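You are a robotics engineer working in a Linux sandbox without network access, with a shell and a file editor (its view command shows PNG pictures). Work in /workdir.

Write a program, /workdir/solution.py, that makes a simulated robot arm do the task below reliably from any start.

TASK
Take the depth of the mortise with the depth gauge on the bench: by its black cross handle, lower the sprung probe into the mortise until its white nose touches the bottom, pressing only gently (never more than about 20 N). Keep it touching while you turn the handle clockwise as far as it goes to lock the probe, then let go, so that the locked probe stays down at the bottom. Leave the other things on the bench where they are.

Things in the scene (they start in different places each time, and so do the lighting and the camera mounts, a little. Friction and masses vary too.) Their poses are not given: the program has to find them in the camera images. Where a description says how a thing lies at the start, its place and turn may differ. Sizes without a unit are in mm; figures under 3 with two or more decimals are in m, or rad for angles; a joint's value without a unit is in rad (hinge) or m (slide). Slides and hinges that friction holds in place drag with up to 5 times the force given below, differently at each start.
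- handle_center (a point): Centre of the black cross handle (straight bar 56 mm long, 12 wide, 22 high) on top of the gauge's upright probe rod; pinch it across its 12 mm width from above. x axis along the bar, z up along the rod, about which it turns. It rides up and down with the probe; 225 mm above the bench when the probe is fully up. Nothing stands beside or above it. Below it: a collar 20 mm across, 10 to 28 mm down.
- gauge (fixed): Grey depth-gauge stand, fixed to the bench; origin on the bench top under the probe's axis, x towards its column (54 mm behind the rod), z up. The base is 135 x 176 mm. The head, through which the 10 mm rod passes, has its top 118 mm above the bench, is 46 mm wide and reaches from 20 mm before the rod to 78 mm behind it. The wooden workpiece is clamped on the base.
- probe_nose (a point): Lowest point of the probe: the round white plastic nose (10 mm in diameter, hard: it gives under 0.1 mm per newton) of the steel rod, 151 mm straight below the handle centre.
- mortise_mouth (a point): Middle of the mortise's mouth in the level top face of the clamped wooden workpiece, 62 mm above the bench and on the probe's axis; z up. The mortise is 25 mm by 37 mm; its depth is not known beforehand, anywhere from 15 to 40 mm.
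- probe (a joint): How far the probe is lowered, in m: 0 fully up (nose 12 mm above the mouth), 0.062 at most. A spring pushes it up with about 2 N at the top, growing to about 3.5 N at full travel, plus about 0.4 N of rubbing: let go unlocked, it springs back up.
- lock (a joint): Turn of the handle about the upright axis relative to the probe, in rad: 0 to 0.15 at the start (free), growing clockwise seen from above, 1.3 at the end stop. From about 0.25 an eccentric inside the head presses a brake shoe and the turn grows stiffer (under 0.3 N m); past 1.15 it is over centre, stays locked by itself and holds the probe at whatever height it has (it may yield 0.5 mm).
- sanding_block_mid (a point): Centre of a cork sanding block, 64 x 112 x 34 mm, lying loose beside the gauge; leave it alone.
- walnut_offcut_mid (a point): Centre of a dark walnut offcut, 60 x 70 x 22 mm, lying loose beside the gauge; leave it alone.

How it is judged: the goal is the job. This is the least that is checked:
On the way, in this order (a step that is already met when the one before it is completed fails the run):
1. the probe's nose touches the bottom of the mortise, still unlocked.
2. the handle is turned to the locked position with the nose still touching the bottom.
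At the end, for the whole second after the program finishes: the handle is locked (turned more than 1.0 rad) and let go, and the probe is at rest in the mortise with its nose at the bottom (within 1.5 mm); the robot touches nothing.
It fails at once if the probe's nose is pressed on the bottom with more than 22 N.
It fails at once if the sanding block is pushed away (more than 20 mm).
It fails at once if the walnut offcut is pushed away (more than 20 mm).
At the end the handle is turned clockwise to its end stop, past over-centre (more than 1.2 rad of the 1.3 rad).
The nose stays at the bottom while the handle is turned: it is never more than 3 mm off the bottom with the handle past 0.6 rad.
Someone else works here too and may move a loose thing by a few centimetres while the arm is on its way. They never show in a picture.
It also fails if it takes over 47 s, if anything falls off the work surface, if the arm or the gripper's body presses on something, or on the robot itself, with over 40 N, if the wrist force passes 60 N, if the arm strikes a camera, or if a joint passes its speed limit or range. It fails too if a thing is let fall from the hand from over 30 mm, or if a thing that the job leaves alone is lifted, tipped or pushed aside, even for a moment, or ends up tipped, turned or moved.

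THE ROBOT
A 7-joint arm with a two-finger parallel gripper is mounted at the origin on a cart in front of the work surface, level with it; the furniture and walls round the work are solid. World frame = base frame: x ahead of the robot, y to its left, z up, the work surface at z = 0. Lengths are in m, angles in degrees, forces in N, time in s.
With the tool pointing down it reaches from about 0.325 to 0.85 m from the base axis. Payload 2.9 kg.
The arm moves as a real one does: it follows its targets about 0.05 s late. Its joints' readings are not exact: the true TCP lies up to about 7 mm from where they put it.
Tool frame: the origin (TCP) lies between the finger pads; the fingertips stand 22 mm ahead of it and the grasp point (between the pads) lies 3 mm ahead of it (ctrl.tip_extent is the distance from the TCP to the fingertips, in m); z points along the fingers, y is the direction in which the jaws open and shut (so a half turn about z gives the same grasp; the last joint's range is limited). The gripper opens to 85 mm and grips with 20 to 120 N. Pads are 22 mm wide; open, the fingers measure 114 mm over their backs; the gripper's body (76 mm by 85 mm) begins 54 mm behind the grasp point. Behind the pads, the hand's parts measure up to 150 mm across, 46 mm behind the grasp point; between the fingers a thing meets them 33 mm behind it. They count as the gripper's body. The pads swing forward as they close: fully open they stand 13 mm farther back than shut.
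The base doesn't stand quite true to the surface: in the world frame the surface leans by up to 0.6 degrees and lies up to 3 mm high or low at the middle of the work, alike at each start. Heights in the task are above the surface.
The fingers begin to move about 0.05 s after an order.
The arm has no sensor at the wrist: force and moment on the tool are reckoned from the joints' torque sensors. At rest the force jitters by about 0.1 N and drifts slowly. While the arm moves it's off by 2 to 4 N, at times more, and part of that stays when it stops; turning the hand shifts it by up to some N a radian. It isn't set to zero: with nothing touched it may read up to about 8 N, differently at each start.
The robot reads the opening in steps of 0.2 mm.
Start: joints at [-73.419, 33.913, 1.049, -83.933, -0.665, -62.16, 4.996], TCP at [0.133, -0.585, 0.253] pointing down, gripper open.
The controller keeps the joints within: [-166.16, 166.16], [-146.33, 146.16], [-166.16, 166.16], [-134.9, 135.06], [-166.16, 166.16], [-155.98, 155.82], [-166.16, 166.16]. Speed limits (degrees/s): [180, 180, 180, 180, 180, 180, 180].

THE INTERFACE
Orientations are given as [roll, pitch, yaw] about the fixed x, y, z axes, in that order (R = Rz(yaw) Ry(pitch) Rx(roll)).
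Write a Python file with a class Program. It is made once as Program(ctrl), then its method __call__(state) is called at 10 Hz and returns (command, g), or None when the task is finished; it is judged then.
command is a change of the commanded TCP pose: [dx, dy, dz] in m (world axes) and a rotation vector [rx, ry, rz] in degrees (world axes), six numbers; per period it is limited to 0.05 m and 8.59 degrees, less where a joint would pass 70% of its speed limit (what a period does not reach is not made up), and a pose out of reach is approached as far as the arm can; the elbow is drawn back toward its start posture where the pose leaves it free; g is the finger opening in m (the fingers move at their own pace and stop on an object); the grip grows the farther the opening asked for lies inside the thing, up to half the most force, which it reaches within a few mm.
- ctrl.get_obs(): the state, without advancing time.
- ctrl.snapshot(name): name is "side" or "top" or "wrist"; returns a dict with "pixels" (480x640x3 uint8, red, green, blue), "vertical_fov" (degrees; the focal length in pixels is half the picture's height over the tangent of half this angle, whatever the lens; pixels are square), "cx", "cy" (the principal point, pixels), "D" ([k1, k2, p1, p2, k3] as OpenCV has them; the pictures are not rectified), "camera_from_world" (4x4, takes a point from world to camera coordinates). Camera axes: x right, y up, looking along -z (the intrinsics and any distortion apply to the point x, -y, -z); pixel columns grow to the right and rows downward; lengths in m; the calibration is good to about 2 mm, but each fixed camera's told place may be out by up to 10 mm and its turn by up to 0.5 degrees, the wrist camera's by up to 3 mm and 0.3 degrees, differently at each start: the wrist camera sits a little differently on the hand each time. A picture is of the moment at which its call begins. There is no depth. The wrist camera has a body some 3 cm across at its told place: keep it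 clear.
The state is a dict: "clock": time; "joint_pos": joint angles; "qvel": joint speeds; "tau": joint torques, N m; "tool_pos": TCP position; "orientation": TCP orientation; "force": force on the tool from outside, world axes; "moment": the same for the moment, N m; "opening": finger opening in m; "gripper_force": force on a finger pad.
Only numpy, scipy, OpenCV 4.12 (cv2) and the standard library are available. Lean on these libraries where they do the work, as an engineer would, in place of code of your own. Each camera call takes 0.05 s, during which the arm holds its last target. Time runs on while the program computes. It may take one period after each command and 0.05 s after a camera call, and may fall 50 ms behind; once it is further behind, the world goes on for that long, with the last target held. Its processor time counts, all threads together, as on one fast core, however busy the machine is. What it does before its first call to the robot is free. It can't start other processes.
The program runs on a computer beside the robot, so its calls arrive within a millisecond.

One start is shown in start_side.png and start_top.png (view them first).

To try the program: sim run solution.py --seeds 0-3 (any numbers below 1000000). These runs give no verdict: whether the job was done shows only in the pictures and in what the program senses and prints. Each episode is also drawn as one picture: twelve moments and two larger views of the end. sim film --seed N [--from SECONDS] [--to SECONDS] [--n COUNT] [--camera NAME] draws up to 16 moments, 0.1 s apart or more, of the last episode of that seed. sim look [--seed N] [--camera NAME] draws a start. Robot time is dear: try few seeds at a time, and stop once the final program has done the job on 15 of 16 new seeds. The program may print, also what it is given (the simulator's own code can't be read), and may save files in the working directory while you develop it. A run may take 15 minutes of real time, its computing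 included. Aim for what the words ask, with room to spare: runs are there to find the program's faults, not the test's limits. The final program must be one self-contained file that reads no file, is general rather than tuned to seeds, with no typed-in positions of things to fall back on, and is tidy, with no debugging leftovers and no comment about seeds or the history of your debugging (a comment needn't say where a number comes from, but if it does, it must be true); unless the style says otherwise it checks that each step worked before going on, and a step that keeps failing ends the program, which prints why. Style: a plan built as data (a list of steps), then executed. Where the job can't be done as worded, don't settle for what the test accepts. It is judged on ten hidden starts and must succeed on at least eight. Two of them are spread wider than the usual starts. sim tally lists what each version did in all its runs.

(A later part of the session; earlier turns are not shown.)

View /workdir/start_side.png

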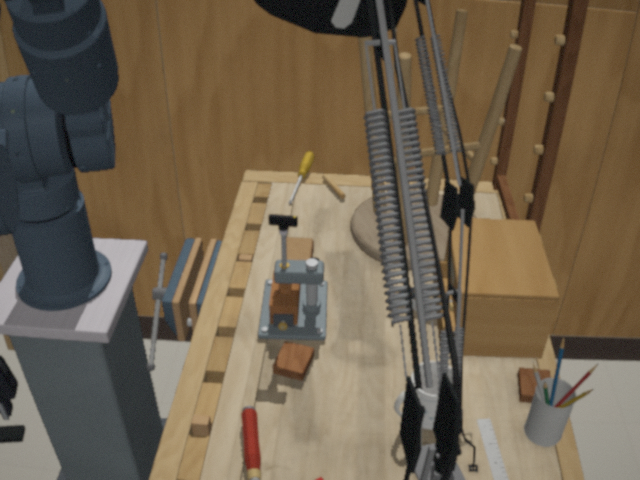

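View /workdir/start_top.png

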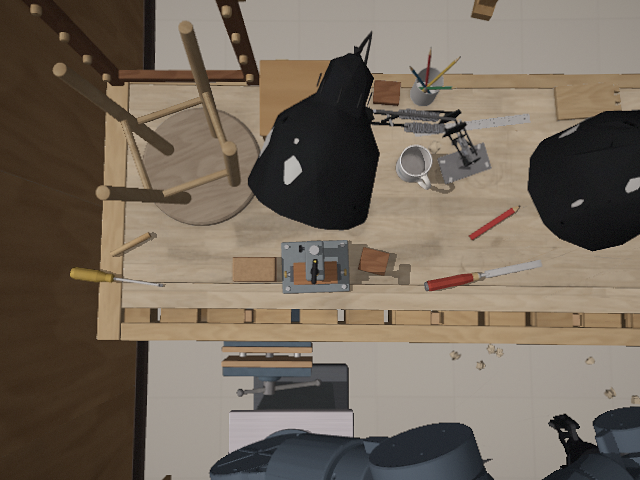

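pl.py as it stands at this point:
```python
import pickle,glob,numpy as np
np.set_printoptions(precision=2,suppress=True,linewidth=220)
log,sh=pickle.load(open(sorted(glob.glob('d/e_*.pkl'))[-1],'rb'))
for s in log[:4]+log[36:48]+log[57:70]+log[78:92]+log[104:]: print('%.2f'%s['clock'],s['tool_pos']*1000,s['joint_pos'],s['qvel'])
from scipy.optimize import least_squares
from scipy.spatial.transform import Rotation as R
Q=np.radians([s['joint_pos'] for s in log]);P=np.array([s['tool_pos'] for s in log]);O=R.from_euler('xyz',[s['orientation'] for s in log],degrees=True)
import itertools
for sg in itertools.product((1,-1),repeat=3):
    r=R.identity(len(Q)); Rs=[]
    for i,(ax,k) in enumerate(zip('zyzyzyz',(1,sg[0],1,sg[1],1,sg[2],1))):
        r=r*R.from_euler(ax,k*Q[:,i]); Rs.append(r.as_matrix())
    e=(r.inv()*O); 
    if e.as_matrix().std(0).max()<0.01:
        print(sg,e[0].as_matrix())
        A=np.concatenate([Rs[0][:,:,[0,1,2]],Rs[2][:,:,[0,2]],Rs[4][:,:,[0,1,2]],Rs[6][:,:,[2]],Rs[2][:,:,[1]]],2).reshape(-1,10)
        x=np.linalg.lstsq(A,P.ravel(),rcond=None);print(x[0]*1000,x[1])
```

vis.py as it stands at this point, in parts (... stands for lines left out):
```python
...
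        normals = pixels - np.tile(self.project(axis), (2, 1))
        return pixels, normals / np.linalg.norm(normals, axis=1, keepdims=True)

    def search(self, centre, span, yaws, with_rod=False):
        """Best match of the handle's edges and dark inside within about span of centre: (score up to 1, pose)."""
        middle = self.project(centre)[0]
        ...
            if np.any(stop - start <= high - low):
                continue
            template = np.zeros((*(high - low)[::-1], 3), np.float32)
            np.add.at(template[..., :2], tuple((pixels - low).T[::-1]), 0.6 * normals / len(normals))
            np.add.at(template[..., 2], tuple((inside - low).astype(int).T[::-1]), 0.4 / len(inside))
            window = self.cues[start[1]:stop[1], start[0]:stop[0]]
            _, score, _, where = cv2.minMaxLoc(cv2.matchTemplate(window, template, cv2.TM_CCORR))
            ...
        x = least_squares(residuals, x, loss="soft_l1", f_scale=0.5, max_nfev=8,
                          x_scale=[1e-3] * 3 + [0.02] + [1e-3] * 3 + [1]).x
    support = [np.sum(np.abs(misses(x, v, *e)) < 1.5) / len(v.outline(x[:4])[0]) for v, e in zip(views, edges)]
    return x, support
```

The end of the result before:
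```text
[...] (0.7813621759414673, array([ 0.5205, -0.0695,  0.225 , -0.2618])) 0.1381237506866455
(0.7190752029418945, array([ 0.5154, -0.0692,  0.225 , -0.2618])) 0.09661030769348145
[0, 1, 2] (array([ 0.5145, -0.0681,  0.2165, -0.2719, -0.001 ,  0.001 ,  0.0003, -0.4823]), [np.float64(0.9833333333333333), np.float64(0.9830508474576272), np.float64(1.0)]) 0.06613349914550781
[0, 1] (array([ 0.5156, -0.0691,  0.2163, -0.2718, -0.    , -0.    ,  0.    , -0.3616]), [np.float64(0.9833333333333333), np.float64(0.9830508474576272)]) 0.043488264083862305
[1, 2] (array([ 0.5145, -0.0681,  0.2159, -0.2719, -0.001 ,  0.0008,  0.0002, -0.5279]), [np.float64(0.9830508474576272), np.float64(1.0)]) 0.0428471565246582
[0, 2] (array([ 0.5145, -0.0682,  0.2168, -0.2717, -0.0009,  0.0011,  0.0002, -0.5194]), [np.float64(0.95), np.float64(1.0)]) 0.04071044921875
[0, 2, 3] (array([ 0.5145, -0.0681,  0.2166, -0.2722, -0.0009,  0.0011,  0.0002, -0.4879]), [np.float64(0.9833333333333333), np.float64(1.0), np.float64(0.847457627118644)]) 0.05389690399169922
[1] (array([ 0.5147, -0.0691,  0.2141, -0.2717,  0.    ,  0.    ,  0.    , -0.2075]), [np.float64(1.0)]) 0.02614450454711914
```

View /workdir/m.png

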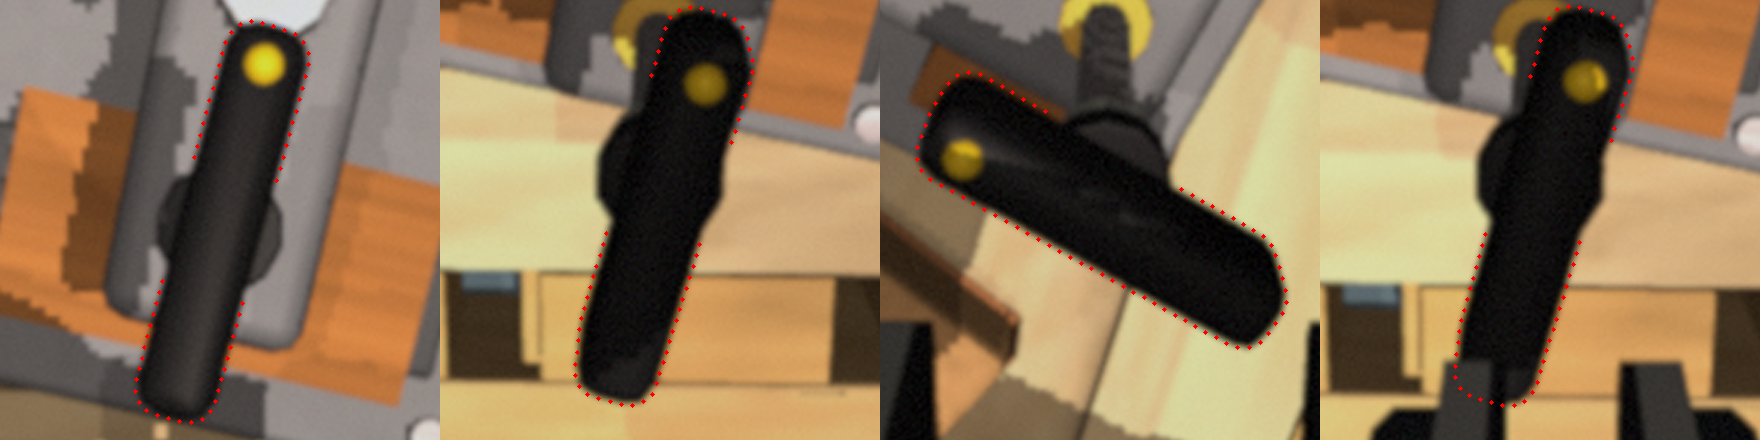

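```bash
cd /workdir; python3 - <<'E'
s=open('vis.py').read()
s=s.replace("yaws, with_rod=False):","yaws, with_rod=False, dark_weight=0.0):").replace("0.6 * normals /","(1 - dark_weight) * normals /").replace("0.4 / len(inside)","dark_weight / len(inside)")
s=s.replace("return x, support","return x[:4], min(support)")
open('vis.py','w').write(s)
E
cat > ctl.py <<'E'


PERIOD = 0.1
OPEN, AJAR, SHUT = 0.085, 0.040, 0.0
class StepFailed(Exception):
    pass


def pointing_down(yaw):
    return Rot.from_euler("xyz", [np.pi, 0, yaw])


class Program:
    def __init__(self, ctrl):
        self.ctrl = ctrl
        self.state = ctrl.get_obs()
        self.position = np.array(self.state["tool_pos"], float)
        self.attitude = Rot.from_euler("xyz", self.state["orientation"], degrees=True)
        self.opening = OPEN
        self.commands = self.execute()

    def __call__(self, state):
        self.state = state
        command = next(self.commands, None)
        return None if command is None else (command, self.opening)

    @property
    def tcp(self): return np.asarray(self.state["tool_pos"])
    @property
    def force(self): return np.asarray(self.state["force"])

    def nudge(self, shift=(0, 0, 0), turn=(0, 0, 0)):
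        self.position = self.position + shift
        self.attitude = Rot.from_rotvec(turn) * self.attitude
        return np.concatenate([shift, np.degrees(turn)])

    def wait(self, seconds):
        for _ in range(round(seconds / PERIOD)):
            yield self.nudge()

    def move(self, position, yaw, seconds):
        shift = position - self.position
        turn = (pointing_down(yaw) * self.attitude.inv()).as_rotvec()
        for part in np.diff(1 - np.cos(np.linspace(0, np.pi, round(seconds / PERIOD) + 1))) / 2:
            yield self.nudge(part * shift, part * turn)

    def execute(self):
        v=View(self.ctrl.snapshot('side'))
        r=[v.search(np.array([x,y,HANDLE_HEIGHT]),0.08,np.radians(np.arange(-80,90,20)),True) for x in np.arange(.4,.85,.15) for y in np.arange(-.45,.5,.15) if np.hypot(x,y)<.85]
        sc,h=max(r,key=lambda a:a[0]); print(sc,h)
        self.mark='travel'
        yield from self.move(np.array([.36,-.25,.30]),-1.2,1.8)
        yield from self.move(np.r_[h[:2],.295],-1.2,1.6)
        yield from self.wait(.3)
        shot=self.ctrl.snapshot('wrist')
        sc,h=View(shot,.5).search(h[:3],.05,np.radians(np.arange(-90,90,6)),dark_weight=.4)
        vs=[View(shot)]
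        h,sup=fit_handle(vs,h); print(sc,h,sup)
        ax=np.array([np.cos(h[3]),np.sin(h[3]),0])
        yield from self.move(h[:3]-.05*ax+[0,0,.07],h[3],1.6)
        yield from self.wait(.3)
        vs.append(View(self.ctrl.snapshot('wrist')))
        yield from self.move(h[:3]+[0,0,.06],h[3],1.)
        yield from self.wait(.5)
        vs.append(View(self.ctrl.snapshot('wrist')))
        self.ctrl.snapshot('top')
        h,sup=fit_handle(vs,h); print(h,sup)
        self.opening=AJAR
        self.mark='descend'
        yield from self.wait(.3)
        off=self.position-self.tcp
        g=h[:3]+[0,0,self.ctrl.tip_extent-.005]
        yield from self.move(g+off,h[3],1.5)
        self.mark='settle'
        for i in range(10):
            yield self.nudge(.3*(g-self.tcp))
        self.ctrl.snapshot('wrist');self.ctrl.snapshot('side')
        self.mark='close'
        self.opening=SHUT
        yield from self.wait(1.2)
        self.ctrl.snapshot('wrist')
        self.mark='fast'
        yield from self.move(self.position-[0,0,.022],h[3],1.5)
        self.mark='creep'
        hist=[]
        for i in range(120):
            hist.append(self.force[2])
            if i>8:
                base=np.median(hist[-12:-2])
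                if hist[-1]-base>3: break
            yield self.nudge([0,0,-.0003])
        self.mark='hold'
        yield from self.wait(.5)
        self.mark='reg'
        for i in range(10):
            yield self.nudge([0,0,np.clip((self.force[2]-base-8)*2e-5,-2e-4,3e-4)])
        self.mark='turn'
        for i in range(68):
            yield self.nudge([0,0,np.clip((self.force[2]-base-8)*2e-5,-2e-4,3e-4)],[0,0,-.02])
        self.mark='stop'
        yield from self.wait(.6)
        self.ctrl.snapshot('wrist')
        self.mark='open'
        self.opening=AJAR
        yield from self.wait(.8)
        self.opening=OPEN
        yield from self.move(self.position+[0,0,.055],h[3]-1.36,1.)
        yield from self.wait(.4)
        shot=self.ctrl.snapshot('wrist')
        sc,e=View(shot,.5).search(self.tcp-[0,0,.072],.02,h[3]-np.arange(0,1.5,.1),dark_weight=.4)
        e,sup=fit_handle([View(shot)],e);print(e,sup,e-h)
E
cat > wrap.py <<'E'

import pickle as _pk, time as _t
np.set_printoptions(precision=4,suppress=True,linewidth=200)
_P=Program
class _C:
    def __init__(s,c): s.c=c; s.tip_extent=c.tip_extent; s.shots=[]
    def get_obs(s): return s.c.get_obs()
    def snapshot(s,n):
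        o=s.c.get_obs(); d=s.c.snapshot(n); s.shots.append((n,o,d)); return d
class Program(_P):
    def __init__(s,c):
        s.log=[]; s.mark=''; _P.__init__(s,_C(c))
    def __call__(s,st):
        r=_P.__call__(s,st); s.log.append((s.mark,st,s.position.copy(),s.attitude.as_euler('xyz')[2]))
        if r is None: _pk.dump((s.log,s.ctrl.shots),open('/workdir/d/r_%d.pkl'%(_t.time()*1000),'wb'))
        return r
E
cat > pl.py <<'E'
import pickle,glob,numpy as np,sys
np.set_printoptions(precision=1,suppress=True,linewidth=220,floatmode='fixed')
log,sh=pickle.load(open(sorted(glob.glob('d/r_*.pkl'))[int(sys.argv[1])],'rb'))
t0=float(sys.argv[2]); st=int(sys.argv[3]) if len(sys.argv)>3 else 1
for m,s,p,y in log[::st]:
  if s['clock']>t0: print('%.1f'%s['clock'],m,'c',p*1000,'%.1f'%np.degrees(y),'m',s['tool_pos']*1000,'%.1f'%s['orientation'][2],'F',s['force'],'Mz %.2f'%s['moment'][2],'%.1f %.0f'%(s['opening']*1000,s['gripper_force']))
E
cat vis.py ctl.py wrap.py > dev.py; sim run dev.py --seeds 5; python3 pl.py -1 8
```

```text
seed 5: ran (36.43 s, 0.43 s of it while the program computed)
  peaks (forces smoothed over 0.04 s; joint_speed as a share of its limit): {'wrist_N': 39.37, 'joint_speed': 0.28}
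  printed:
    0.8252739906311035 [ 0.5119 -0.0609  0.225  -0.3491]
    0.8272759914398193 [ 0.514  -0.0688  0.2156 -0.2686] 0.9705882352941176
    [ 0.5148 -0.0679  0.2164 -0.271 ] 0.9473684210526315
    [ 0.5137 -0.0742  0.1743 -1.4925] 0.8448275862068966 [-0.0011 -0.0062 -0.042  -1.2215]
seed 5 drawn, picture: /workdir/pics/film_14_5.png
1 run
8.1 descend c [514.1 -68.6 273.7] -15.4 m [513.9 -72.1 277.7] -15.4 F [-1.8 -4.3 -0.2] Mz 0.65 40.2 0
8.2 descend c [514.1 -68.4 271.3] -15.4 m [513.3 -72.0 277.0] -15.4 F [-2.1 -4.4  0.2] Mz 0.68 40.0 0
8.3 descend c [514.1 -68.1 268.2] -15.4 m [512.7 -71.8 275.6] -15.5 F [-1.6 -4.7 -0.7] Mz 0.63 40.0 0
8.4 descend c [514.2 -67.7 264.4] -15.4 m [512.6 -71.5 273.6] -15.5 F [-1.0 -5.0 -0.5] Mz 0.40 40.0 0
8.5 descend c [514.3 -67.3 260.1] -15.4 m [516.5 -71.3 271.2] -15.5 F [-0.3 -4.0 -0.3] Mz 0.45 40.0 0
8.6 descend c [514.3 -66.9 255.5] -15.5 m [515.8 -70.9 266.3] -15.5 F [-1.1 -4.2 -0.4] Mz 0.49 40.0 0
8.7 descend c [514.4 -66.4 250.8] -15.5 m [514.7 -70.4 260.8] -15.5 F [-1.3 -5.3  0.0] Mz 0.58 40.0 0
8.8 descend c [514.5 -66.0 246.2] -15.5 m [514.5 -69.9 255.7] -15.5 F [-2.4 -4.9  0.3] Mz 0.79 40.0 0
8.9 descend c [514.5 -65.6 242.0] -15.5 m [514.4 -69.5 250.9] -15.5 F [-1.4 -5.5 -0.2] Mz 0.62 40.0 0
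9.0 descend c [514.6 -65.2 238.2] -15.5 m [514.3 -69.1 246.3] -15.5 F [-1.6 -4.8 -0.2] Mz 0.60 40.0 0
9.1 descend c [514.6 -64.9 235.0] -15.5 m [514.3 -68.7 242.1] -15.5 F [-0.9 -4.0  0.1] Mz 0.43 40.0 0
9.2 descend c [514.7 -64.7 232.7] -15.5 m [514.3 -68.3 238.6] -15.6 F [-0.3 -4.6  0.4] Mz 0.35 40.0 0
9.3 descend c [514.7 -64.5 231.2] -15.5 m [514.4 -68.1 235.9] -15.6 F [-1.2 -4.7  0.8] Mz 0.55 40.0 0
9.4 descend c [514.7 -64.5 230.7] -15.5 m [514.4 -67.9 234.0] -15.6 F [-1.7 -5.0  0.6] Mz 0.66 40.0 0
9.5 settle c [514.8 -64.5 230.8] -15.5 m [514.4 -67.8 233.1] -15.6 F [-1.6 -5.2  0.5] Mz 0.65 40.0 0
9.6 settle c [515.0 -64.6 230.9] -15.5 m [514.2 -67.8 233.0] -15.6 F [-1.7 -5.2  0.6] Mz 0.66 40.0 0
9.7 settle c [515.3 -64.6 231.1] -15.5 m [513.9 -67.9 232.9] -15.6 F [-1.2 -5.0  0.5] Mz 0.56 40.0 0
9.8 settle c [515.6 -64.6 231.3] -15.5 m [513.6 -67.9 232.6] -15.6 F [-0.7 -4.6  0.5] Mz 0.45 40.0 0
9.9 settle c [516.1 -64.6 231.6] -15.5 m [513.3 -67.9 232.2] -15.6 F [-1.6 -4.6  0.3] Mz 0.59 40.0 0
10.0 settle c [516.6 -64.6 232.1] -15.5 m [513.1 -67.9 231.9] -15.6 F [-1.1 -4.9 -0.4] Mz 0.49 40.0 0
10.1 settle c [516.4 -64.6 232.2] -15.5 m [515.3 -68.0 232.8] -15.6 F [-0.9 -4.7 -0.9] Mz 0.50 40.0 0
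10.2 settle c [515.6 -64.6 232.0] -15.5 m [517.5 -68.0 234.0] -15.6 F [-1.0 -4.7 -0.9] Mz 0.56 40.0 0
10.3 settle c [514.9 -64.5 231.8] -15.5 m [517.4 -68.0 234.2] -15.6 F [-1.0 -4.8 -1.3] Mz 0.48 40.0 0
10.4 settle c [514.2 -64.5 231.5] -15.5 m [517.1 -68.0 234.3] -15.6 F [-0.7 -5.0 -0.8] Mz 0.45 40.0 0
10.5 close c [514.2 -64.5 231.5] -15.5 m [516.9 -68.0 234.4] -15.6 F [-1.0 -4.0 -1.3] Mz 0.43 40.0 0
10.7 close c [514.2 -64.5 231.5] -15.5 m [515.8 -67.9 234.4] -15.6 F [-0.9 -4.7 -1.0] Mz 0.50 34.1 0
10.8 close c [514.2 -64.5 231.5] -15.5 m [515.6 -68.3 234.5] -15.6 F [-1.5 -4.9 -0.2] Mz 0.60 19.2 0
10.9 close c [514.2 -64.5 231.5] -15.5 m [515.5 -68.0 234.7] -15.6 F [-1.7 -5.0  2.0] Mz 0.62 10.5 64
11.0 close c [514.2 -64.5 231.5] -15.5 m [515.5 -68.0 234.8] -15.6 F [-1.0 -4.7  1.8] Mz 0.58 10.5 65
11.1 close c [514.2 -64.5 231.5] -15.5 m [515.4 -67.9 234.8] -15.5 F [-0.1 -5.7  0.2] Mz 0.55 10.5 64
11.2 close c [514.2 -64.5 231.5] -15.5 m [515.4 -67.9 234.8] -15.6 F [ 1.0 -6.0 -1.4] Mz 0.59 10.5 64
11.3 close c [514.2 -64.5 231.5] -15.5 m [515.3 -67.9 234.8] -15.6 F [ 3.1 -5.9 -0.5] Mz 0.55 10.5 64
11.4 close c [514.2 -64.5 231.5] -15.5 m [515.2 -67.9 234.8] -15.6 F [ 4.7 -6.1 -1.1] Mz 0.51 10.5 64
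11.5 close c [514.2 -64.5 231.5] -15.5 m [515.2 -67.9 234.8] -15.6 F [ 5.4 -6.3 -2.6] Mz 0.51 10.5 64
11.6 close c [514.2 -64.5 231.5] -15.5 m [515.1 -67.9 234.9] -15.6 F [ 6.4 -6.5 -3.9] Mz 0.47 10.5 64
11.7 close c [514.2 -64.5 231.5] -15.5 m [515.1 -67.9 234.9] -15.6 F [ 7.0 -6.7 -4.8] Mz 0.48 10.5 64
11.8 fast c [514.2 -64.5 231.3] -15.5 m [515.0 -67.9 234.9] -15.6 F [ 7.3 -7.1 -6.1] Mz 0.56 10.5 64
11.9 fast c [514.2 -64.5 230.6] -15.5 m [515.0 -67.9 234.9] -15.6 F [ 7.8 -7.1 -6.2] Mz 0.55 10.5 63
12.0 fast c [514.2 -64.5 229.4] -15.5 m [515.1 -67.9 234.7] -15.6 F [ 7.0 -5.9  2.1] Mz 0.52 10.5 65
12.1 fast c [514.2 -64.5 227.9] -15.5 m [515.0 -67.9 234.1] -15.6 F [ 8.6 -6.6  2.0] Mz 0.52 10.5 65
12.2 fast c [514.2 -64.5 226.0] -15.5 m [515.0 -67.9 233.3] -15.5 F [10.1 -6.7  2.2] Mz 0.47 10.5 65
12.3 fast c [514.2 -64.5 223.9] -15.5 m [514.9 -67.9 232.1] -15.5 F [10.4 -7.5  2.2] Mz 0.77 10.5 65
12.4 fast c [514.2 -64.5 221.7] -15.5 m [514.9 -67.9 230.2] -15.5 F [12.0 -7.7  1.9] Mz 0.52 10.5 65
12.5 fast c [514.2 -64.5 219.4] -15.5 m [514.9 -67.9 227.9] -15.5 F [11.1 -7.6  2.6] Mz 0.74 10.5 65
12.6 fast c [514.2 -64.5 217.1] -15.5 m [514.8 -67.9 225.6] -15.5 F [11.5 -8.1  3.8] Mz 0.67 10.5 65
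12.7 fast c [514.2 -64.5 215.0] -15.5 m [514.8 -67.8 223.3] -15.5 F [11.1 -6.8  3.0] Mz 0.66 10.5 65
12.8 fast c [514.2 -64.5 213.1] -15.5 m [514.8 -67.8 221.0] -15.5 F [10.5 -7.0  3.5] Mz 0.76 10.5 65
12.9 fast c [514.2 -64.5 211.6] -15.5 m [514.8 -67.8 219.0] -15.5 F [11.9 -7.2  3.1] Mz 0.50 10.5 65
13.0 fast c [514.2 -64.5 210.5] -15.5 m [514.8 -67.8 217.2] -15.5 F [11.4 -7.5  2.7] Mz 0.60 10.5 65
13.1 fast c [514.2 -64.5 209.7] -15.5 m [514.8 -67.8 215.9] -15.5 F [11.2 -7.9  2.0] Mz 0.68 10.5 65
13.2 fast c [514.2 -64.5 209.5] -15.5 m [514.8 -67.8 214.9] -15.5 F [11.6 -7.9  2.4] Mz 0.59 10.5 65
13.3 creep c [514.2 -64.5 209.2] -15.5 m [514.8 -67.8 214.4] -15.5 F [12.1 -8.3  2.2] Mz 0.52 10.5 65
13.4 creep c [514.2 -64.5 208.9] -15.5 m [514.8 -67.8 214.3] -15.5 F [11.5 -8.3  2.0] Mz 0.58 10.5 65
13.5 creep c [514.2 -64.5 208.6] -15.5 m [514.8 -67.8 214.0] -15.5 F [11.2 -8.0  1.7] Mz 0.60 10.5 65
13.6 creep c [514.2 -64.5 208.3] -15.5 m [514.8 -67.8 213.7] -15.5 F [11.2 -8.1  2.0] Mz 0.55 10.5 65
13.7 creep c [514.2 -64.5 208.0] -15.5 m [514.8 -67.8 213.5] -15.5 F [10.8 -8.2  1.8] Mz 0.60 10.5 65
13.8 creep c [514.2 -64.5 207.7] -15.5 m [514.8 -67.8 213.2] -15.5 F [11.2 -7.8  1.8] Mz 0.48 10.5 65
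13.9 creep c [514.2 -64.5 207.4] -15.5 m [514.8 -67.8 212.9] -15.5 F [10.6 -7.9  2.2] Mz 0.52 10.5 65
14.0 creep c [514.2 -64.5 207.1] -15.5 m [514.8 -67.8 212.6] -15.5 F [10.3 -7.9  2.7] Mz 0.55 10.5 65
14.1 creep c [514.2 -64.5 206.8] -15.5 m [514.9 -67.8 212.4] -15.5 F [ 9.9 -7.8  2.8] Mz 0.58 10.5 65
14.2 creep c [514.2 -64.5 206.5] -15.5 m [514.8 -67.8 212.0] -15.5 F [10.7 -7.5  2.6] Mz 0.52 10.5 65
14.3 creep c [514.2 -64.5 206.2] -15.5 m [514.8 -67.8 211.5] -15.5 F [11.5 -7.5  2.0] Mz 0.55 10.5 65
14.4 creep c [514.2 -64.5 205.9] -15.5 m [514.8 -67.8 211.3] -15.5 F [11.2 -7.5  2.0] Mz 0.58 10.5 65
14.5 creep c [514.2 -64.5 205.6] -15.5 m [514.8 -67.8 211.0] -15.5 F [11.0 -7.5  2.3] Mz 0.61 10.5 65
14.6 creep c [514.2 -64.5 205.3] -15.5 m [514.8 -67.8 210.7] -15.5 F [11.0 -7.2  2.1] Mz 0.59 10.5 65
14.7 creep c [514.2 -64.5 205.0] -15.5 m [514.8 -67.8 210.4] -15.5 F [10.7 -7.5  2.3] Mz 0.66 10.5 65
14.8 creep c [514.2 -64.5 204.7] -15.5 m [514.8 -67.8 210.1] -15.5 F [10.5 -7.4  3.0] Mz 0.70 10.5 65
14.9 creep c [514.2 -64.5 204.4] -15.5 m [514.8 -67.8 209.8] -15.5 F [10.2 -7.5  3.3] Mz 0.75 10.5 65
15.0 creep c [514.2 -64.5 204.1] -15.5 m [514.8 -67.8 209.5] -15.5 F [10.1 -7.4  3.7] Mz 0.78 10.5 65
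15.1 creep c [514.2 -64.5 203.8] -15.5 m [514.8 -67.8 209.2] -15.5 F [ 9.8 -7.6  3.2] Mz 0.83 10.5 65
15.2 creep c [514.2 -64.5 203.5] -15.5 m [514.8 -67.8 208.9] -15.5 F [ 9.4 -7.2  3.5] Mz 0.88 10.5 65
15.3 creep c [514.2 -64.5 203.2] -15.5 m [514.8 -67.8 208.6] -15.5 F [10.1 -7.1  3.0] Mz 0.76 10.5 65
15.4 creep c [514.2 -64.5 202.9] -15.5 m [514.8 -67.8 208.3] -15.5 F [10.1 -7.0  2.7] Mz 0.73 10.5 65
15.5 creep c [514.2 -64.5 202.6] -15.5 m [514.8 -67.8 208.0] -15.5 F [10.0 -7.3  2.9] Mz 0.75 10.5 65
15.6 creep c [514.2 -64.5 202.3] -15.5 m [514.8 -67.8 207.7] -15.5 F [10.2 -7.1  2.8] Mz 0.70 10.5 65
15.7 creep c [514.2 -64.5 202.0] -15.5 m [514.8 -67.8 207.4] -15.5 F [10.1 -7.3  2.8] Mz 0.74 10.5 65
15.8 creep c [514.2 -64.5 201.7] -15.5 m [514.8 -67.8 207.0] -15.5 F [10.2 -6.7  2.8] Mz 0.68 10.5 65
15.9 creep c [514.2 -64.5 201.4] -15.5 m [514.8 -67.8 206.7] -15.5 F [ 9.7 -6.8  2.9] Mz 0.78 10.5 65
16.0 creep c [514.2 -64.5 201.1] -15.5 m [514.8 -67.8 206.4] -15.5 F [ 9.9 -7.0  2.9] Mz 0.76 10.5 65
16.1 creep c [514.2 -64.5 200.8] -15.5 m [514.8 -67.8 206.1] -15.5 F [ 9.8 -7.2  3.0] Mz 0.79 10.5 65
16.2 creep c [514.2 -64.5 200.5] -15.5 m [514.7 -67.8 205.8] -15.5 F [10.5 -7.4  2.3] Mz 0.66 10.5 65
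16.3 creep c [514.2 -64.5 200.2] -15.5 m [514.7 -67.8 205.5] -15.5 F [10.5 -7.6  2.4] Mz 0.65 10.5 65
16.4 creep c [514.2 -64.5 199.9] -15.5 m [514.7 -67.8 205.2] -15.5 F [10.8 -7.6  2.5] Mz 0.60 10.5 65
16.5 creep c [514.2 -64.5 199.6] -15.5 m [514.7 -67.8 204.9] -15.5 F [11.3 -7.9  2.8] Mz 0.53 10.5 65
16.6 creep c [514.2 -64.5 199.3] -15.5 m [514.7 -67.8 204.6] -15.5 F [11.3 -7.0  3.3] Mz 0.47 10.5 65
16.7 creep c [514.2 -64.5 199.0] -15.5 m [514.7 -67.8 204.3] -15.5 F [11.0 -7.1  3.3] Mz 0.53 10.5 65
16.8 creep c [514.2 -64.5 198.7] -15.5 m [514.7 -67.8 204.0] -15.5 F [10.2 -7.5  4.0] Mz 0.70 10.5 65
16.9 creep c [514.2 -64.5 198.4] -15.5 m [514.7 -67.8 203.7] -15.5 F [10.3 -7.4  4.0] Mz 0.67 10.5 65
17.0 creep c [514.2 -64.5 198.1] -15.5 m [514.7 -67.8 203.4] -15.5 F [10.1 -7.7  3.7] Mz 0.73 10.5 65
17.1 creep c [514.2 -64.5 197.8] -15.5 m [514.7 -67.8 203.1] -15.5 F [10.0 -7.8  4.0] Mz 0.77 10.5 65
17.2 creep c [514.2 -64.5 197.5] -15.5 m [514.7 -67.8 202.8] -15.5 F [10.5 -7.1  3.4] Mz 0.61 10.5 65
17.3 creep c [514.2 -64.5 197.2] -15.5 m [514.7 -67.8 202.5] -15.5 F [10.2 -6.8  3.5] Mz 0.65 10.5 65
17.4 creep c [514.2 -64.5 196.9] -15.5 m [514.7 -67.8 202.2] -15.5 F [10.0 -7.1  3.3] Mz 0.69 10.5 65
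17.5 creep c [514.2 -64.5 196.6] -15.5 m [514.7 -67.8 201.9] -15.5 F [10.2 -7.1  2.8] Mz 0.66 10.5 65
17.6 creep c [514.2 -64.5 196.3] -15.5 m [514.7 -67.8 201.6] -15.5 F [10.0 -6.9  2.6] Mz 0.67 10.5 65
17.7 creep c [514.2 -64.5 196.0] -15.5 m [514.7 -67.8 201.3] -15.5 F [10.1 -7.2  2.6] Mz 0.67 10.5 65
17.8 creep c [514.2 -64.5 195.7] -15.5 m [514.7 -67.8 201.0] -15.5 F [10.0 -7.0  1.9] Mz 0.69 10.5 65
17.9 creep c [514.2 -64.5 195.4] -15.5 m [514.7 -67.8 200.7] -15.5 F [10.4 -7.1  2.2] Mz 0.60 10.5 65
18.0 creep c [514.2 -64.5 195.1] -15.5 m [514.7 -67.8 200.4] -15.5 F [10.6 -7.3  2.1] Mz 0.59 10.5 65
18.1 creep c [514.2 -64.5 194.8] -15.5 m [514.7 -67.8 200.1] -15.5 F [10.4 -7.6  2.2] Mz 0.65 10.5 65
18.2 creep c [514.2 -64.5 194.5] -15.5 m [514.7 -67.8 199.8] -15.5 F [10.1 -7.6  2.6] Mz 0.71 10.5 65
18.3 creep c [514.2 -64.5 194.2] -15.5 m [514.7 -67.8 199.5] -15.5 F [10.2 -7.3  2.8] Mz 0.65 10.5 65
18.4 creep c [514.2 -64.5 193.9] -15.5 m [514.7 -67.8 199.2] -15.5 F [10.2 -7.1  2.7] Mz 0.63 10.5 65
18.5 creep c [514.2 -64.5 193.6] -15.5 m [514.7 -67.8 198.9] -15.5 F [10.3 -7.2  2.9] Mz 0.63 10.5 65
18.6 creep c [514.2 -64.5 193.3] -15.5 m [514.7 -67.8 198.6] -15.5 F [10.0 -7.1  3.1] Mz 0.68 10.5 65
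18.7 creep c [514.2 -64.5 193.0] -15.5 m [514.7 -67.8 198.3] -15.5 F [10.0 -7.1  3.1] Mz 0.66 10.5 65
18.8 creep c [514.2 -64.5 192.7] -15.5 m [514.7 -67.8 198.0] -15.5 F [10.1 -7.4  3.2] Mz 0.67 10.5 65
18.9 creep c [514.2 -64.5 192.4] -15.5 m [514.7 -67.8 197.7] -15.5 F [10.4 -7.4  3.5] Mz 0.62 10.5 65
19.0 creep c [514.2 -64.5 192.1] -15.5 m [514.7 -67.8 197.4] -15.5 F [ 9.9 -7.4  3.5] Mz 0.71 10.5 65
19.1 creep c [514.2 -64.5 191.8] -15.5 m [514.7 -67.8 197.1] -15.5 F [ 9.8 -7.3  3.6] Mz 0.72 10.5 65
19.2 creep c [514.2 -64.5 191.5] -15.5 m [514.7 -67.8 196.8] -15.5 F [ 9.6 -6.7  3.7] Mz 0.72 10.5 65
19.3 creep c [514.2 -64.5 191.2] -15.5 m [514.7 -67.8 196.5] -15.5 F [ 9.9 -7.0  3.6] Mz 0.65 10.5 65
19.4 creep c [514.2 -64.5 190.9] -15.5 m [514.7 -67.8 196.2] -15.5 F [10.3 -7.2  3.9] Mz 0.59 10.5 65
19.5 creep c [514.2 -64.5 190.6] -15.5 m [514.7 -67.8 195.9] -15.5 F [10.7 -7.7  3.9] Mz 0.54 10.5 65
19.6 creep c [514.2 -64.5 190.3] -15.5 m [514.7 -67.8 195.6] -15.5 F [11.1 -7.3  4.2] Mz 0.44 10.5 65
19.7 creep c [514.2 -64.5 190.0] -15.5 m [514.7 -67.8 195.3] -15.5 F [11.4 -7.3  4.6] Mz 0.39 10.5 65
19.8 creep c [514.2 -64.5 189.7] -15.5 m [514.7 -67.8 195.0] -15.5 F [10.9 -7.5  4.4] Mz 0.49 10.5 65
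19.9 creep c [514.2 -64.5 189.4] -15.5 m [514.7 -67.8 194.7] -15.5 F [10.9 -7.7  4.3] Mz 0.51 10.5 65
20.0 creep c [514.2 -64.5 189.1] -15.5 m [514.7 -67.8 194.4] -15.5 F [10.7 -7.7  4.0] Mz 0.53 10.5 65
20.1 creep c [514.2 -64.5 188.8] -15.5 m [514.7 -67.8 194.1] -15.5 F [10.6 -7.0  3.9] Mz 0.51 10.5 65
20.2 creep c [514.2 -64.5 188.5] -15.5 m [514.7 -67.8 193.8] -15.5 F [10.4 -7.2  3.8] Mz 0.55 10.5 65
20.3 creep c [514.2 -64.5 188.2] -15.5 m [514.7 -67.8 193.5] -15.5 F [10.1 -7.4  4.0] Mz 0.64 10.5 65
20.4 creep c [514.2 -64.5 187.9] -15.5 m [514.7 -67.8 193.2] -15.5 F [10.3 -7.6  3.9] Mz 0.61 10.5 65
20.5 creep c [514.2 -64.5 187.6] -15.5 m [514.7 -67.8 192.9] -15.5 F [10.7 -7.6  3.9] Mz 0.53 10.5 65
20.6 creep c [514.2 -64.5 187.3] -15.5 m [514.7 -67.8 192.6] -15.5 F [10.6 -7.9  3.8] Mz 0.56 10.5 65
20.7 creep c [514.2 -64.5 187.0] -15.5 m [514.7 -67.8 192.3] -15.5 F [10.6 -8.0  4.3] Mz 0.56 10.5 65
20.8 creep c [514.2 -64.5 186.7] -15.5 m [514.7 -67.8 192.0] -15.5 F [10.3 -8.0  4.1] Mz 0.62 10.5 65
20.9 creep c [514.2 -64.5 186.4] -15.5 m [514.7 -67.8 191.7] -15.5 F [10.2 -8.0  4.2] Mz 0.63 10.5 65
21.0 creep c [514.2 -64.5 186.1] -15.5 m [514.7 -67.8 191.3] -15.5 F [10.3 -8.0  4.4] Mz 0.61 10.5 65
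21.1 creep c [514.2 -64.5 185.8] -15.5 m [514.7 -67.8 191.0] -15.5 F [10.7 -8.3  4.3] Mz 0.55 10.5 65
21.2 creep c [514.2 -64.5 185.5] -15.5 m [514.7 -67.8 190.7] -15.5 F [11.0 -8.3  4.6] Mz 0.50 10.5 65
21.3 creep c [514.2 -64.5 185.2] -15.5 m [514.7 -67.8 190.4] -15.5 F [11.0 -8.0  4.5] Mz 0.48 10.5 65
21.4 creep c [514.2 -64.5 184.9] -15.5 m [514.7 -67.8 190.1] -15.5 F [11.2 -7.7  4.5] Mz 0.42 10.5 65
21.5 creep c [514.2 -64.5 184.6] -15.5 m [514.7 -67.8 189.8] -15.5 F [11.2 -7.6  4.1] Mz 0.41 10.5 65
21.6 creep c [514.2 -64.5 184.3] -15.5 m [514.7 -67.8 189.5] -15.5 F [11.1 -7.9  4.3] Mz 0.42 10.5 65
21.7 creep c [514.2 -64.5 184.0] -15.5 m [514.7 -67.8 189.2] -15.5 F [10.9 -7.6  3.8] Mz 0.44 10.5 65
21.8 creep c [514.2 -64.5 183.7] -15.5 m [514.7 -67.8 188.9] -15.5 F [11.0 -7.3  3.8] Mz 0.42 10.5 65
21.9 creep c [514.2 -64.5 183.4] -15.5 m [514.7 -67.8 188.6] -15.5 F [11.0 -7.2  3.6] Mz 0.40 10.5 65
22.0 creep c [514.2 -64.5 183.1] -15.5 m [514.7 -67.8 188.3] -15.5 F [11.1 -7.6  3.6] Mz 0.41 10.5 65
22.1 creep c [514.2 -64.5 182.8] -15.5 m [514.7 -67.8 188.0] -15.5 F [10.6 -7.0  3.6] Mz 0.45 10.5 65
22.2 creep c [514.2 -64.5 182.5] -15.5 m [514.7 -67.8 187.7] -15.5 F [10.8 -6.6  3.2] Mz 0.40 10.5 65
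22.3 creep c [514.2 -64.5 182.2] -15.5 m [514.7 -67.8 187.4] -15.5 F [10.7 -6.8  3.6] Mz 0.40 10.5 65
22.4 creep c [514.2 -64.5 181.9] -15.5 m [514.7 -67.8 187.1] -15.5 F [10.8 -7.0  4.1] Mz 0.43 10.5 65
22.5 creep c [514.2 -64.5 181.6] -15.5 m [514.7 -67.8 186.8] -15.5 F [10.2 -7.0  3.8] Mz 0.52 10.5 65
22.6 creep c [514.2 -64.5 181.3] -15.5 m [514.7 -67.8 186.5] -15.5 F [10.1 -6.7  3.8] Mz 0.51 10.5 65
22.7 creep c [514.2 -64.5 181.0] -15.5 m [514.7 -67.8 186.2] -15.5 F [10.2 -6.6  3.5] Mz 0.49 10.5 65
22.8 creep c [514.2 -64.5 180.7] -15.5 m [514.7 -67.8 185.9] -15.5 F [10.1 -6.5  3.7] Mz 0.50 10.5 65
22.9 creep c [514.2 -64.5 180.4] -15.5 m [514.7 -67.8 185.6] -15.5 F [10.0 -7.1  3.4] Mz 0.55 10.5 65
23.0 creep c [514.2 -64.5 180.1] -15.5 m [514.7 -67.7 185.3] -15.5 F [10.2 -6.9  3.2] Mz 0.51 10.5 65
23.1 creep c [514.2 -64.5 179.8] -15.5 m [514.7 -67.7 185.0] -15.5 F [ 9.9 -7.2  2.9] Mz 0.57 10.5 65
23.2 creep c [514.2 -64.5 179.5] -15.5 m [514.6 -67.7 184.7] -15.5 F [10.1 -7.2  3.5] Mz 0.53 10.5 65
23.3 creep c [514.2 -64.5 179.2] -15.5 m [514.6 -67.7 184.4] -15.5 F [ 9.6 -6.8  3.7] Mz 0.61 10.5 65
23.4 creep c [514.2 -64.5 178.9] -15.5 m [514.6 -67.7 184.1] -15.5 F [ 9.7 -7.0  3.9] Mz 0.61 10.5 65
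23.5 creep c [514.2 -64.5 178.6] -15.5 m [514.6 -67.7 183.8] -15.5 F [ 9.5 -7.2  3.6] Mz 0.66 10.5 65
23.6 creep c [514.2 -64.5 178.3] -15.5 m [514.6 -67.7 183.5] -15.5 F [ 9.5 -7.3  3.6] Mz 0.66 10.5 65
23.7 creep c [514.2 -64.5 178.0] -15.5 m [514.7 -67.8 183.2] -15.5 F [ 8.9 -7.5  5.0] Mz 0.76 10.5 65
23.8 hold c [514.2 -64.5 178.0] -15.5 m [514.7 -67.8 183.1] -15.5 F [ 8.4 -7.6  7.3] Mz 0.74 10.5 65
23.9 hold c [514.2 -64.5 178.0] -15.5 m [514.7 -67.8 183.1] -15.5 F [ 8.2 -7.3  8.6] Mz 0.73 10.5 65
24.0 hold c [514.2 -64.5 178.0] -15.5 m [514.7 -67.8 183.1] -15.5 F [ 8.3 -7.2  8.4] Mz 0.74 10.5 65
24.1 hold c [514.2 -64.5 178.0] -15.5 m [514.7 -67.8 183.1] -15.5 F [ 8.2 -7.4  8.3] Mz 0.75 10.5 65
24.2 hold c [514.2 -64.5 178.0] -15.5 m [514.7 -67.8 183.1] -15.5 F [ 8.3 -7.5  8.2] Mz 0.75 10.5 65
24.3 reg c [514.2 -64.5 177.9] -15.5 m [514.7 -67.8 183.1] -15.5 F [ 8.3 -7.4  8.1] Mz 0.76 10.5 65
24.4 reg c [514.2 -64.5 177.9] -15.5 m [514.7 -67.8 183.1] -15.5 F [ 8.3 -7.5  8.0] Mz 0.76 10.5 65
24.5 reg c [514.2 -64.5 177.8] -15.5 m [514.7 -67.8 183.1] -15.5 F [ 8.4 -7.4  8.0] Mz 0.76 10.5 65
24.6 reg c [514.2 -64.5 177.7] -15.5 m [514.7 -67.8 183.1] -15.5 F [ 8.3 -7.5  7.8] Mz 0.76 10.5 65
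24.7 reg c [514.2 -64.5 177.6] -15.5 m [514.7 -67.8 183.1] -15.5 F [ 8.4 -7.5  7.9] Mz 0.76 10.5 65
24.8 reg c [514.2 -64.5 177.6] -15.5 m [514.7 -67.8 183.1] -15.5 F [ 8.5 -7.6  7.8] Mz 0.75 10.5 65
24.9 reg c [514.2 -64.5 177.5] -15.5 m [514.7 -67.8 183.1] -15.5 F [ 8.5 -7.6  7.7] Mz 0.75 10.5 65
25.0 reg c [514.2 -64.5 177.4] -15.5 m [514.7 -67.8 183.1] -15.5 F [ 8.4 -7.6  7.7] Mz 0.75 10.5 65
25.1 reg c [514.2 -64.5 177.3] -15.5 m [514.7 -67.8 183.1] -15.5 F [ 8.6 -7.6  7.7] Mz 0.74 10.5 65
25.2 reg c [514.2 -64.5 177.3] -15.5 m [514.7 -67.8 183.1] -15.5 F [ 8.6 -7.7  7.5] Mz 0.74 10.5 65
25.3 turn c [514.2 -64.5 177.2] -16.7 m [514.7 -67.8 183.1] -15.5 F [ 8.5 -7.7  7.5] Mz 0.75 10.5 65
25.4 turn c [514.2 -64.5 177.2] -17.8 m [514.6 -67.8 183.0] -15.9 F [ 9.7 -7.3 12.9] Mz 0.72 10.5 66
25.5 turn c [514.2 -64.5 177.4] -19.0 m [514.5 -67.9 182.8] -17.0 F [11.7 -5.9 20.0] Mz 0.76 10.5 67
25.6 turn c [514.2 -64.5 177.6] -20.1 m [514.3 -67.9 182.8] -18.1 F [15.0 -5.8 22.6] Mz 0.65 10.5 67
25.7 turn c [514.2 -64.5 177.8] -21.3 m [514.2 -67.9 182.8] -19.2 F [17.6 -6.0 22.7] Mz 0.65 10.5 67
25.8 turn c [514.2 -64.5 178.0] -22.4 m [514.2 -67.9 182.8] -20.4 F [18.3 -6.2 21.0] Mz 0.62 10.5 67
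25.9 turn c [514.2 -64.5 178.2] -23.5 m [514.2 -67.9 182.8] -21.5 F [17.8 -6.2 20.2] Mz 0.44 10.5 67
26.0 turn c [514.2 -64.5 178.3] -24.7 m [514.2 -68.0 182.8] -22.7 F [17.1 -5.8 19.1] Mz 0.42 10.5 67
26.1 turn c [514.2 -64.5 178.5] -25.8 m [514.2 -68.0 182.8] -23.8 F [16.7 -6.2 19.1] Mz 0.37 10.5 67
26.2 turn c [514.2 -64.5 178.6] -27.0 m [514.2 -68.0 182.9] -25.0 F [16.3 -5.6 18.0] Mz 0.28 10.5 67
26.3 turn c [514.2 -64.5 178.8] -28.1 m [514.2 -68.0 182.9] -26.1 F [15.8 -5.6 18.3] Mz 0.24 10.5 67
26.4 turn c [514.2 -64.5 178.9] -29.3 m [514.3 -68.1 182.9] -27.3 F [15.0 -5.4 17.8] Mz 0.27 10.5 67
26.5 turn c [514.2 -64.5 179.0] -30.4 m [514.3 -68.1 182.9] -28.4 F [14.2 -4.9 18.2] Mz 0.28 10.5 67
26.6 turn c [514.2 -64.5 179.1] -31.6 m [514.3 -68.1 182.9] -29.6 F [12.9 -4.7 17.5] Mz 0.39 10.5 67
26.7 turn c [514.2 -64.5 179.3] -32.7 m [514.3 -68.1 182.9] -30.7 F [12.2 -4.9 17.8] Mz 0.39 10.5 67
26.8 turn c [514.2 -64.5 179.4] -33.9 m [514.3 -68.2 182.9] -31.9 F [11.3 -4.6 17.5] Mz 0.44 10.5 67
26.9 turn c [514.2 -64.5 179.5] -35.0 m [514.3 -68.2 182.9] -33.0 F [11.0 -4.5 17.2] Mz 0.36 10.5 67
27.0 turn c [514.2 -64.5 179.6] -36.2 m [514.3 -68.2 183.0] -34.2 F [11.0 -5.3 16.3] Mz 0.21 10.5 67
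27.1 turn c [514.2 -64.5 179.7] -37.3 m [514.3 -68.3 183.0] -35.3 F [11.2 -5.0 16.6] Mz 0.05 10.5 67
27.2 turn c [514.2 -64.5 179.8] -38.4 m [514.3 -68.3 183.0] -36.5 F [ 8.8 -5.4 17.1] Mz 0.37 10.5 67
27.3 turn c [514.2 -64.5 179.9] -39.6 m [514.3 -68.3 183.0] -37.6 F [ 8.7 -4.9 17.4] Mz 0.24 10.5 67
27.4 turn c [514.2 -64.5 180.0] -40.7 m [514.3 -68.3 183.0] -38.8 F [ 8.1 -4.3 16.6] Mz 0.29 10.5 67
27.5 turn c [514.2 -64.5 180.1] -41.9 m [514.2 -68.3 183.0] -39.9 F [10.1 -5.0 14.1] Mz 0.18 10.5 67
27.6 turn c [514.2 -64.5 180.1] -43.0 m [514.1 -68.3 183.0] -41.1 F [ 9.7 -5.4 13.9] Mz 0.21 10.5 66
27.7 turn c [514.2 -64.5 180.1] -44.2 m [514.1 -68.3 183.1] -42.2 F [10.1 -5.3 13.1] Mz 0.14 10.5 66
27.8 turn c [514.2 -64.5 180.2] -45.3 m [514.1 -68.3 183.1] -43.4 F [ 9.6 -5.8 12.7] Mz 0.20 10.5 66
27.9 turn c [514.2 -64.5 180.2] -46.5 m [514.0 -68.3 183.1] -44.5 F [ 9.8 -5.4 13.0] Mz 0.14 10.5 66
28.0 turn c [514.2 -64.5 180.2] -47.6 m [514.0 -68.3 183.1] -45.7 F [ 9.6 -5.2 14.1] Mz 0.16 10.5 66
28.1 turn c [514.2 -64.5 180.3] -48.8 m [513.9 -68.3 183.1] -46.8 F [ 9.6 -5.0 12.0] Mz 0.16 10.5 66
28.2 turn c [514.2 -64.5 180.3] -49.9 m [513.9 -68.3 183.1] -47.9 F [10.6 -5.3 11.9] Mz -0.08 10.5 66
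28.3 turn c [514.2 -64.5 180.3] -51.0 m [513.8 -68.4 183.1] -49.1 F [10.4 -5.2 12.6] Mz -0.04 10.5 66
28.4 turn c [514.2 -64.5 180.3] -52.2 m [513.8 -68.4 183.1] -50.2 F [ 9.8 -5.7 13.6] Mz 0.01 10.5 66
28.5 turn c [514.2 -64.5 180.4] -53.3 m [513.8 -68.4 183.1] -51.4 F [10.1 -4.7 13.7] Mz -0.03 10.5 66
28.6 turn c [514.2 -64.5 180.4] -54.5 m [513.7 -68.4 183.1] -52.5 F [ 9.2 -4.6 13.2] Mz 0.15 10.5 66
28.7 turn c [514.2 -64.5 180.4] -55.6 m [513.7 -68.4 183.1] -53.7 F [10.2 -4.5 12.6] Mz -0.06 10.5 66
28.8 turn c [514.2 -64.5 180.4] -56.8 m [513.6 -68.4 183.1] -54.8 F [10.0 -6.6 12.2] Mz -0.15 10.5 66
28.9 turn c [514.2 -64.5 180.4] -57.9 m [513.6 -68.4 183.1] -56.0 F [ 9.6 -4.9 11.7] Mz -0.01 10.5 66
29.0 turn c [514.2 -64.5 180.4] -59.1 m [513.6 -68.4 183.1] -57.1 F [ 9.4 -5.3 11.7] Mz -0.05 10.5 66
29.1 turn c [514.2 -64.5 180.4] -60.2 m [513.5 -68.4 183.1] -58.3 F [ 9.4 -5.8 11.5] Mz -0.03 10.5 66
29.2 turn c [514.2 -64.5 180.5] -61.4 m [513.5 -68.4 183.1] -59.4 F [10.3 -4.8 13.3] Mz -0.20 10.5 66
29.3 turn c [514.2 -64.5 180.5] -62.5 m [513.5 -68.4 183.1] -60.6 F [ 9.2 -4.5 12.6] Mz -0.02 10.5 66
29.4 turn c [514.2 -64.5 180.5] -63.7 m [513.4 -68.4 183.1] -61.7 F [ 9.4 -4.6 11.9] Mz -0.09 10.5 66
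29.5 turn c [514.2 -64.5 180.5] -64.8 m [513.4 -68.4 183.1] -62.9 F [ 9.0 -5.1 12.6] Mz -0.08 10.5 66
29.6 turn c [514.2 -64.5 180.6] -65.9 m [513.4 -68.4 183.2] -64.0 F [ 9.1 -4.8 12.8] Mz -0.11 10.5 66
29.7 turn c [514.2 -64.5 180.6] -67.1 m [513.4 -68.4 183.2] -65.1 F [ 8.1 -5.4 12.8] Mz 0.02 10.5 66
29.8 turn c [514.2 -64.5 180.6] -68.2 m [513.3 -68.4 183.2] -66.3 F [ 8.5 -5.5 12.9] Mz -0.05 10.5 66
29.9 turn c [514.2 -64.5 180.6] -69.4 m [513.3 -68.4 183.2] -67.4 F [ 9.2 -6.4 11.6] Mz -0.24 10.5 66
30.0 turn c [514.2 -64.5 180.6] -70.5 m [513.3 -68.5 183.2] -68.6 F [10.3 -5.7 12.0] Mz -0.33 10.5 66
30.1 turn c [514.2 -64.5 180.6] -71.7 m [513.2 -68.5 183.2] -69.7 F [10.3 -5.7 11.9] Mz -0.38 10.5 66
30.2 turn c [514.2 -64.5 180.6] -72.8 m [513.2 -68.5 183.2] -70.9 F [10.1 -5.1 11.8] Mz -0.30 10.5 66
30.3 turn c [514.2 -64.5 180.6] -74.0 m [513.2 -68.5 183.2] -72.0 F [10.3 -4.0 11.9] Mz -0.26 10.5 66
30.4 turn c [514.2 -64.5 180.6] -75.1 m [513.2 -68.5 183.2] -73.2 F [10.8 -4.6 12.1] Mz -0.42 10.5 66
30.5 turn c [514.2 -64.5 180.7] -76.3 m [513.2 -68.4 183.2] -74.3 F [10.7 -3.9 12.1] Mz -0.34 10.5 66
30.6 turn c [514.2 -64.5 180.7] -77.4 m [513.1 -68.5 183.2] -75.5 F [10.2 -4.6 12.4] Mz -0.37 10.5 66
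30.7 turn c [514.2 -64.5 180.7] -78.6 m [513.1 -68.5 183.2] -76.6 F [ 9.7 -4.4 11.9] Mz -0.23 10.5 66
30.8 turn c [514.2 -64.5 180.7] -79.7 m [513.1 -68.4 183.2] -77.8 F [ 9.8 -4.4 11.2] Mz -0.30 10.5 66
30.9 turn c [514.2 -64.5 180.6] -80.8 m [513.1 -68.5 183.2] -78.9 F [10.6 -4.4 10.2] Mz -0.45 10.5 66
31.0 turn c [514.2 -64.5 180.7] -82.0 m [513.1 -68.5 183.2] -80.1 F [10.9 -3.9 12.3] Mz -0.41 10.5 66
31.1 turn c [514.2 -64.5 180.7] -83.1 m [513.1 -68.5 183.2] -81.2 F [ 9.7 -4.0 12.3] Mz -0.33 10.5 66
31.2 turn c [514.2 -64.5 180.7] -84.3 m [513.0 -68.5 183.2] -82.4 F [ 9.5 -5.2 13.1] Mz -0.41 10.5 66
31.3 turn c [514.2 -64.5 180.7] -85.4 m [513.0 -68.5 183.2] -83.5 F [ 9.9 -4.4 12.5] Mz -0.38 10.5 66
31.4 turn c [514.2 -64.5 180.7] -86.6 m [513.0 -68.5 183.2] -84.7 F [10.5 -5.6 11.1] Mz -0.49 10.5 66
31.5 turn c [514.2 -64.5 180.7] -87.7 m [513.0 -68.5 183.2] -85.8 F [10.0 -5.2 11.9] Mz -0.51 10.5 66
31.6 turn c [514.2 -64.5 180.7] -88.9 m [513.0 -68.5 183.2] -87.0 F [ 9.8 -5.1 12.1] Mz -0.48 10.5 66
31.7 turn c [514.2 -64.5 180.7] -90.0 m [513.0 -68.5 183.2] -87.8 F [10.1 -5.4 11.4] Mz -0.06 10.5 66
31.8 turn c [514.2 -64.5 180.7] -91.2 m [513.0 -68.5 183.2] -88.7 F [10.2 -5.5 12.1] Mz 0.39 10.5 68
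31.9 turn c [514.2 -64.5 180.7] -92.3 m [513.0 -68.5 183.2] -89.6 F [ 9.9 -4.9 11.7] Mz 0.85 10.5 73
32.0 turn c [514.2 -64.5 180.8] -93.4 m [513.0 -68.4 183.2] -90.6 F [10.1 -5.7 12.3] Mz 0.97 10.5 80
32.1 stop c [514.2 -64.5 180.8] -93.4 m [513.1 -68.4 183.3] -91.5 F [ 9.6 -5.8 12.7] Mz 1.31 10.5 87
32.2 stop c [514.2 -64.5 180.8] -93.4 m [513.1 -68.4 183.3] -92.1 F [ 9.8 -5.1 12.4] Mz 1.53 10.5 92
32.3 stop c [514.2 -64.5 180.8] -93.4 m [513.1 -68.4 183.3] -92.2 F [ 9.7 -5.5 12.5] Mz 1.53 10.5 93
32.4 stop c [514.2 -64.5 180.8] -93.4 m [513.1 -68.3 183.3] -92.3 F [  7.8 -10.3  16.2] Mz 1.55 10.5 94
32.5 stop c [514.2 -64.5 180.8] -93.4 m [513.2 -68.2 183.2] -92.2 F [  4.7 -11.6  22.0] Mz 1.49 10.5 94
32.6 stop c [514.2 -64.5 180.8] -93.4 m [513.3 -68.2 183.1] -92.2 F [  1.3 -10.2  28.2] Mz 1.53 10.5 95
32.7 open c [514.2 -64.5 180.8] -93.4 m [513.4 -68.3 182.9] -92.2 F [-2.2 -8.5 35.5] Mz 1.58 10.5 96
32.9 open c [514.2 -64.5 180.8] -93.4 m [513.0 -67.2 181.5] -93.5 F [ 3.2 -1.8 -0.1] Mz -0.62 16.5 0
33.0 open c [514.2 -64.5 180.8] -93.4 m [510.0 -65.4 179.0] -93.5 F [ 0.3 -2.3 -0.0] Mz -0.35 31.2 0
33.1 open c [514.2 -64.5 180.8] -93.4 m [510.1 -64.6 177.8] -93.4 F [ 1.1 -1.6 -1.7] Mz -0.59 40.0 0
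33.2 open c [514.2 -64.5 180.8] -93.4 m [511.2 -65.7 179.6] -93.4 F [ 2.7 -3.0 -0.6] Mz -0.84 40.0 0
33.3 open c [514.2 -64.5 180.8] -93.4 m [511.8 -66.7 181.5] -93.5 F [ 2.5 -2.3 -0.2] Mz -0.66 40.0 0
33.4 open c [514.2 -64.5 180.8] -93.4 m [512.2 -67.3 182.7] -93.5 F [ 1.2 -1.9 -1.2] Mz -0.46 40.0 0
33.5 open c [514.2 -64.5 180.8] -93.4 m [512.3 -67.5 183.0] -93.5 F [ 1.5 -2.2 -1.9] Mz -0.53 40.0 0
33.6 open c [514.2 -64.5 182.1] -93.4 m [512.1 -67.6 183.0] -93.5 F [ 1.3 -2.2 -1.8] Mz -0.51 40.0 0
33.7 open c [514.2 -64.5 186.0] -93.4 m [512.3 -67.7 183.3] -93.5 F [ 1.2 -2.4 -2.0] Mz -0.57 46.0 0
33.8 open c [514.2 -64.5 192.1] -93.4 m [513.3 -67.9 185.3] -93.5 F [ 2.4 -2.5 -1.0] Mz -0.69 60.5 0
33.9 open c [514.2 -64.5 199.8] -93.4 m [514.2 -68.3 189.7] -93.5 F [ 2.0 -2.1 -0.9] Mz -0.45 74.5 0
34.0 open c [514.2 -64.5 208.3] -93.4 m [509.8 -68.0 195.9] -93.6 F [ 0.4 -1.7 -0.4] Mz -0.46 84.8 0
34.1 open c [514.2 -64.5 216.8] -93.4 m [511.7 -68.0 205.5] -93.5 F [ 1.4 -1.8 -1.1] Mz -0.46 85.0 0
34.2 open c [514.2 -64.5 224.4] -93.4 m [513.3 -67.9 215.2] -93.5 F [ 1.7 -3.1  0.6] Mz -0.72 85.0 0
34.3 open c [514.2 -64.5 230.5] -93.4 m [513.6 -67.9 223.7] -93.5 F [ 1.4 -1.9 -1.0] Mz -0.48 85.0 0
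34.4 open c [514.2 -64.5 234.4] -93.4 m [513.8 -67.9 230.8] -93.5 F [ 1.0 -2.5 -0.8] Mz -0.53 85.0 0
34.5 open c [514.2 -64.5 235.8] -93.4 m [514.0 -67.9 235.8] -93.5 F [ 2.1 -2.4 -0.7] Mz -0.64 85.0 0
34.6 open c [514.2 -64.5 235.8] -93.4 m [514.0 -67.9 238.3] -93.5 F [ 1.6 -2.4 -0.6] Mz -0.56 85.0 0
34.7 open c [514.2 -64.5 235.8] -93.4 m [514.0 -67.8 238.4] -93.5 F [ 1.1 -2.1 -1.0] Mz -0.48 85.0 0
34.8 open c [514.2 -64.5 235.8] -93.4 m [514.3 -67.8 238.2] -93.5 F [ 0.8 -1.9 -1.0] Mz -0.42 85.0 0
34.9 open c [514.2 -64.5 235.8] -93.4 m [514.6 -67.9 238.1] -93.5 F [ 1.1 -2.1 -0.5] Mz -0.49 85.0 0
35.0 open c [514.2 -64.5 235.8] -93.4 m [514.8 -67.8 238.1] -93.5 F [ 1.1 -1.9 -1.1] Mz -0.45 85.0 0
```

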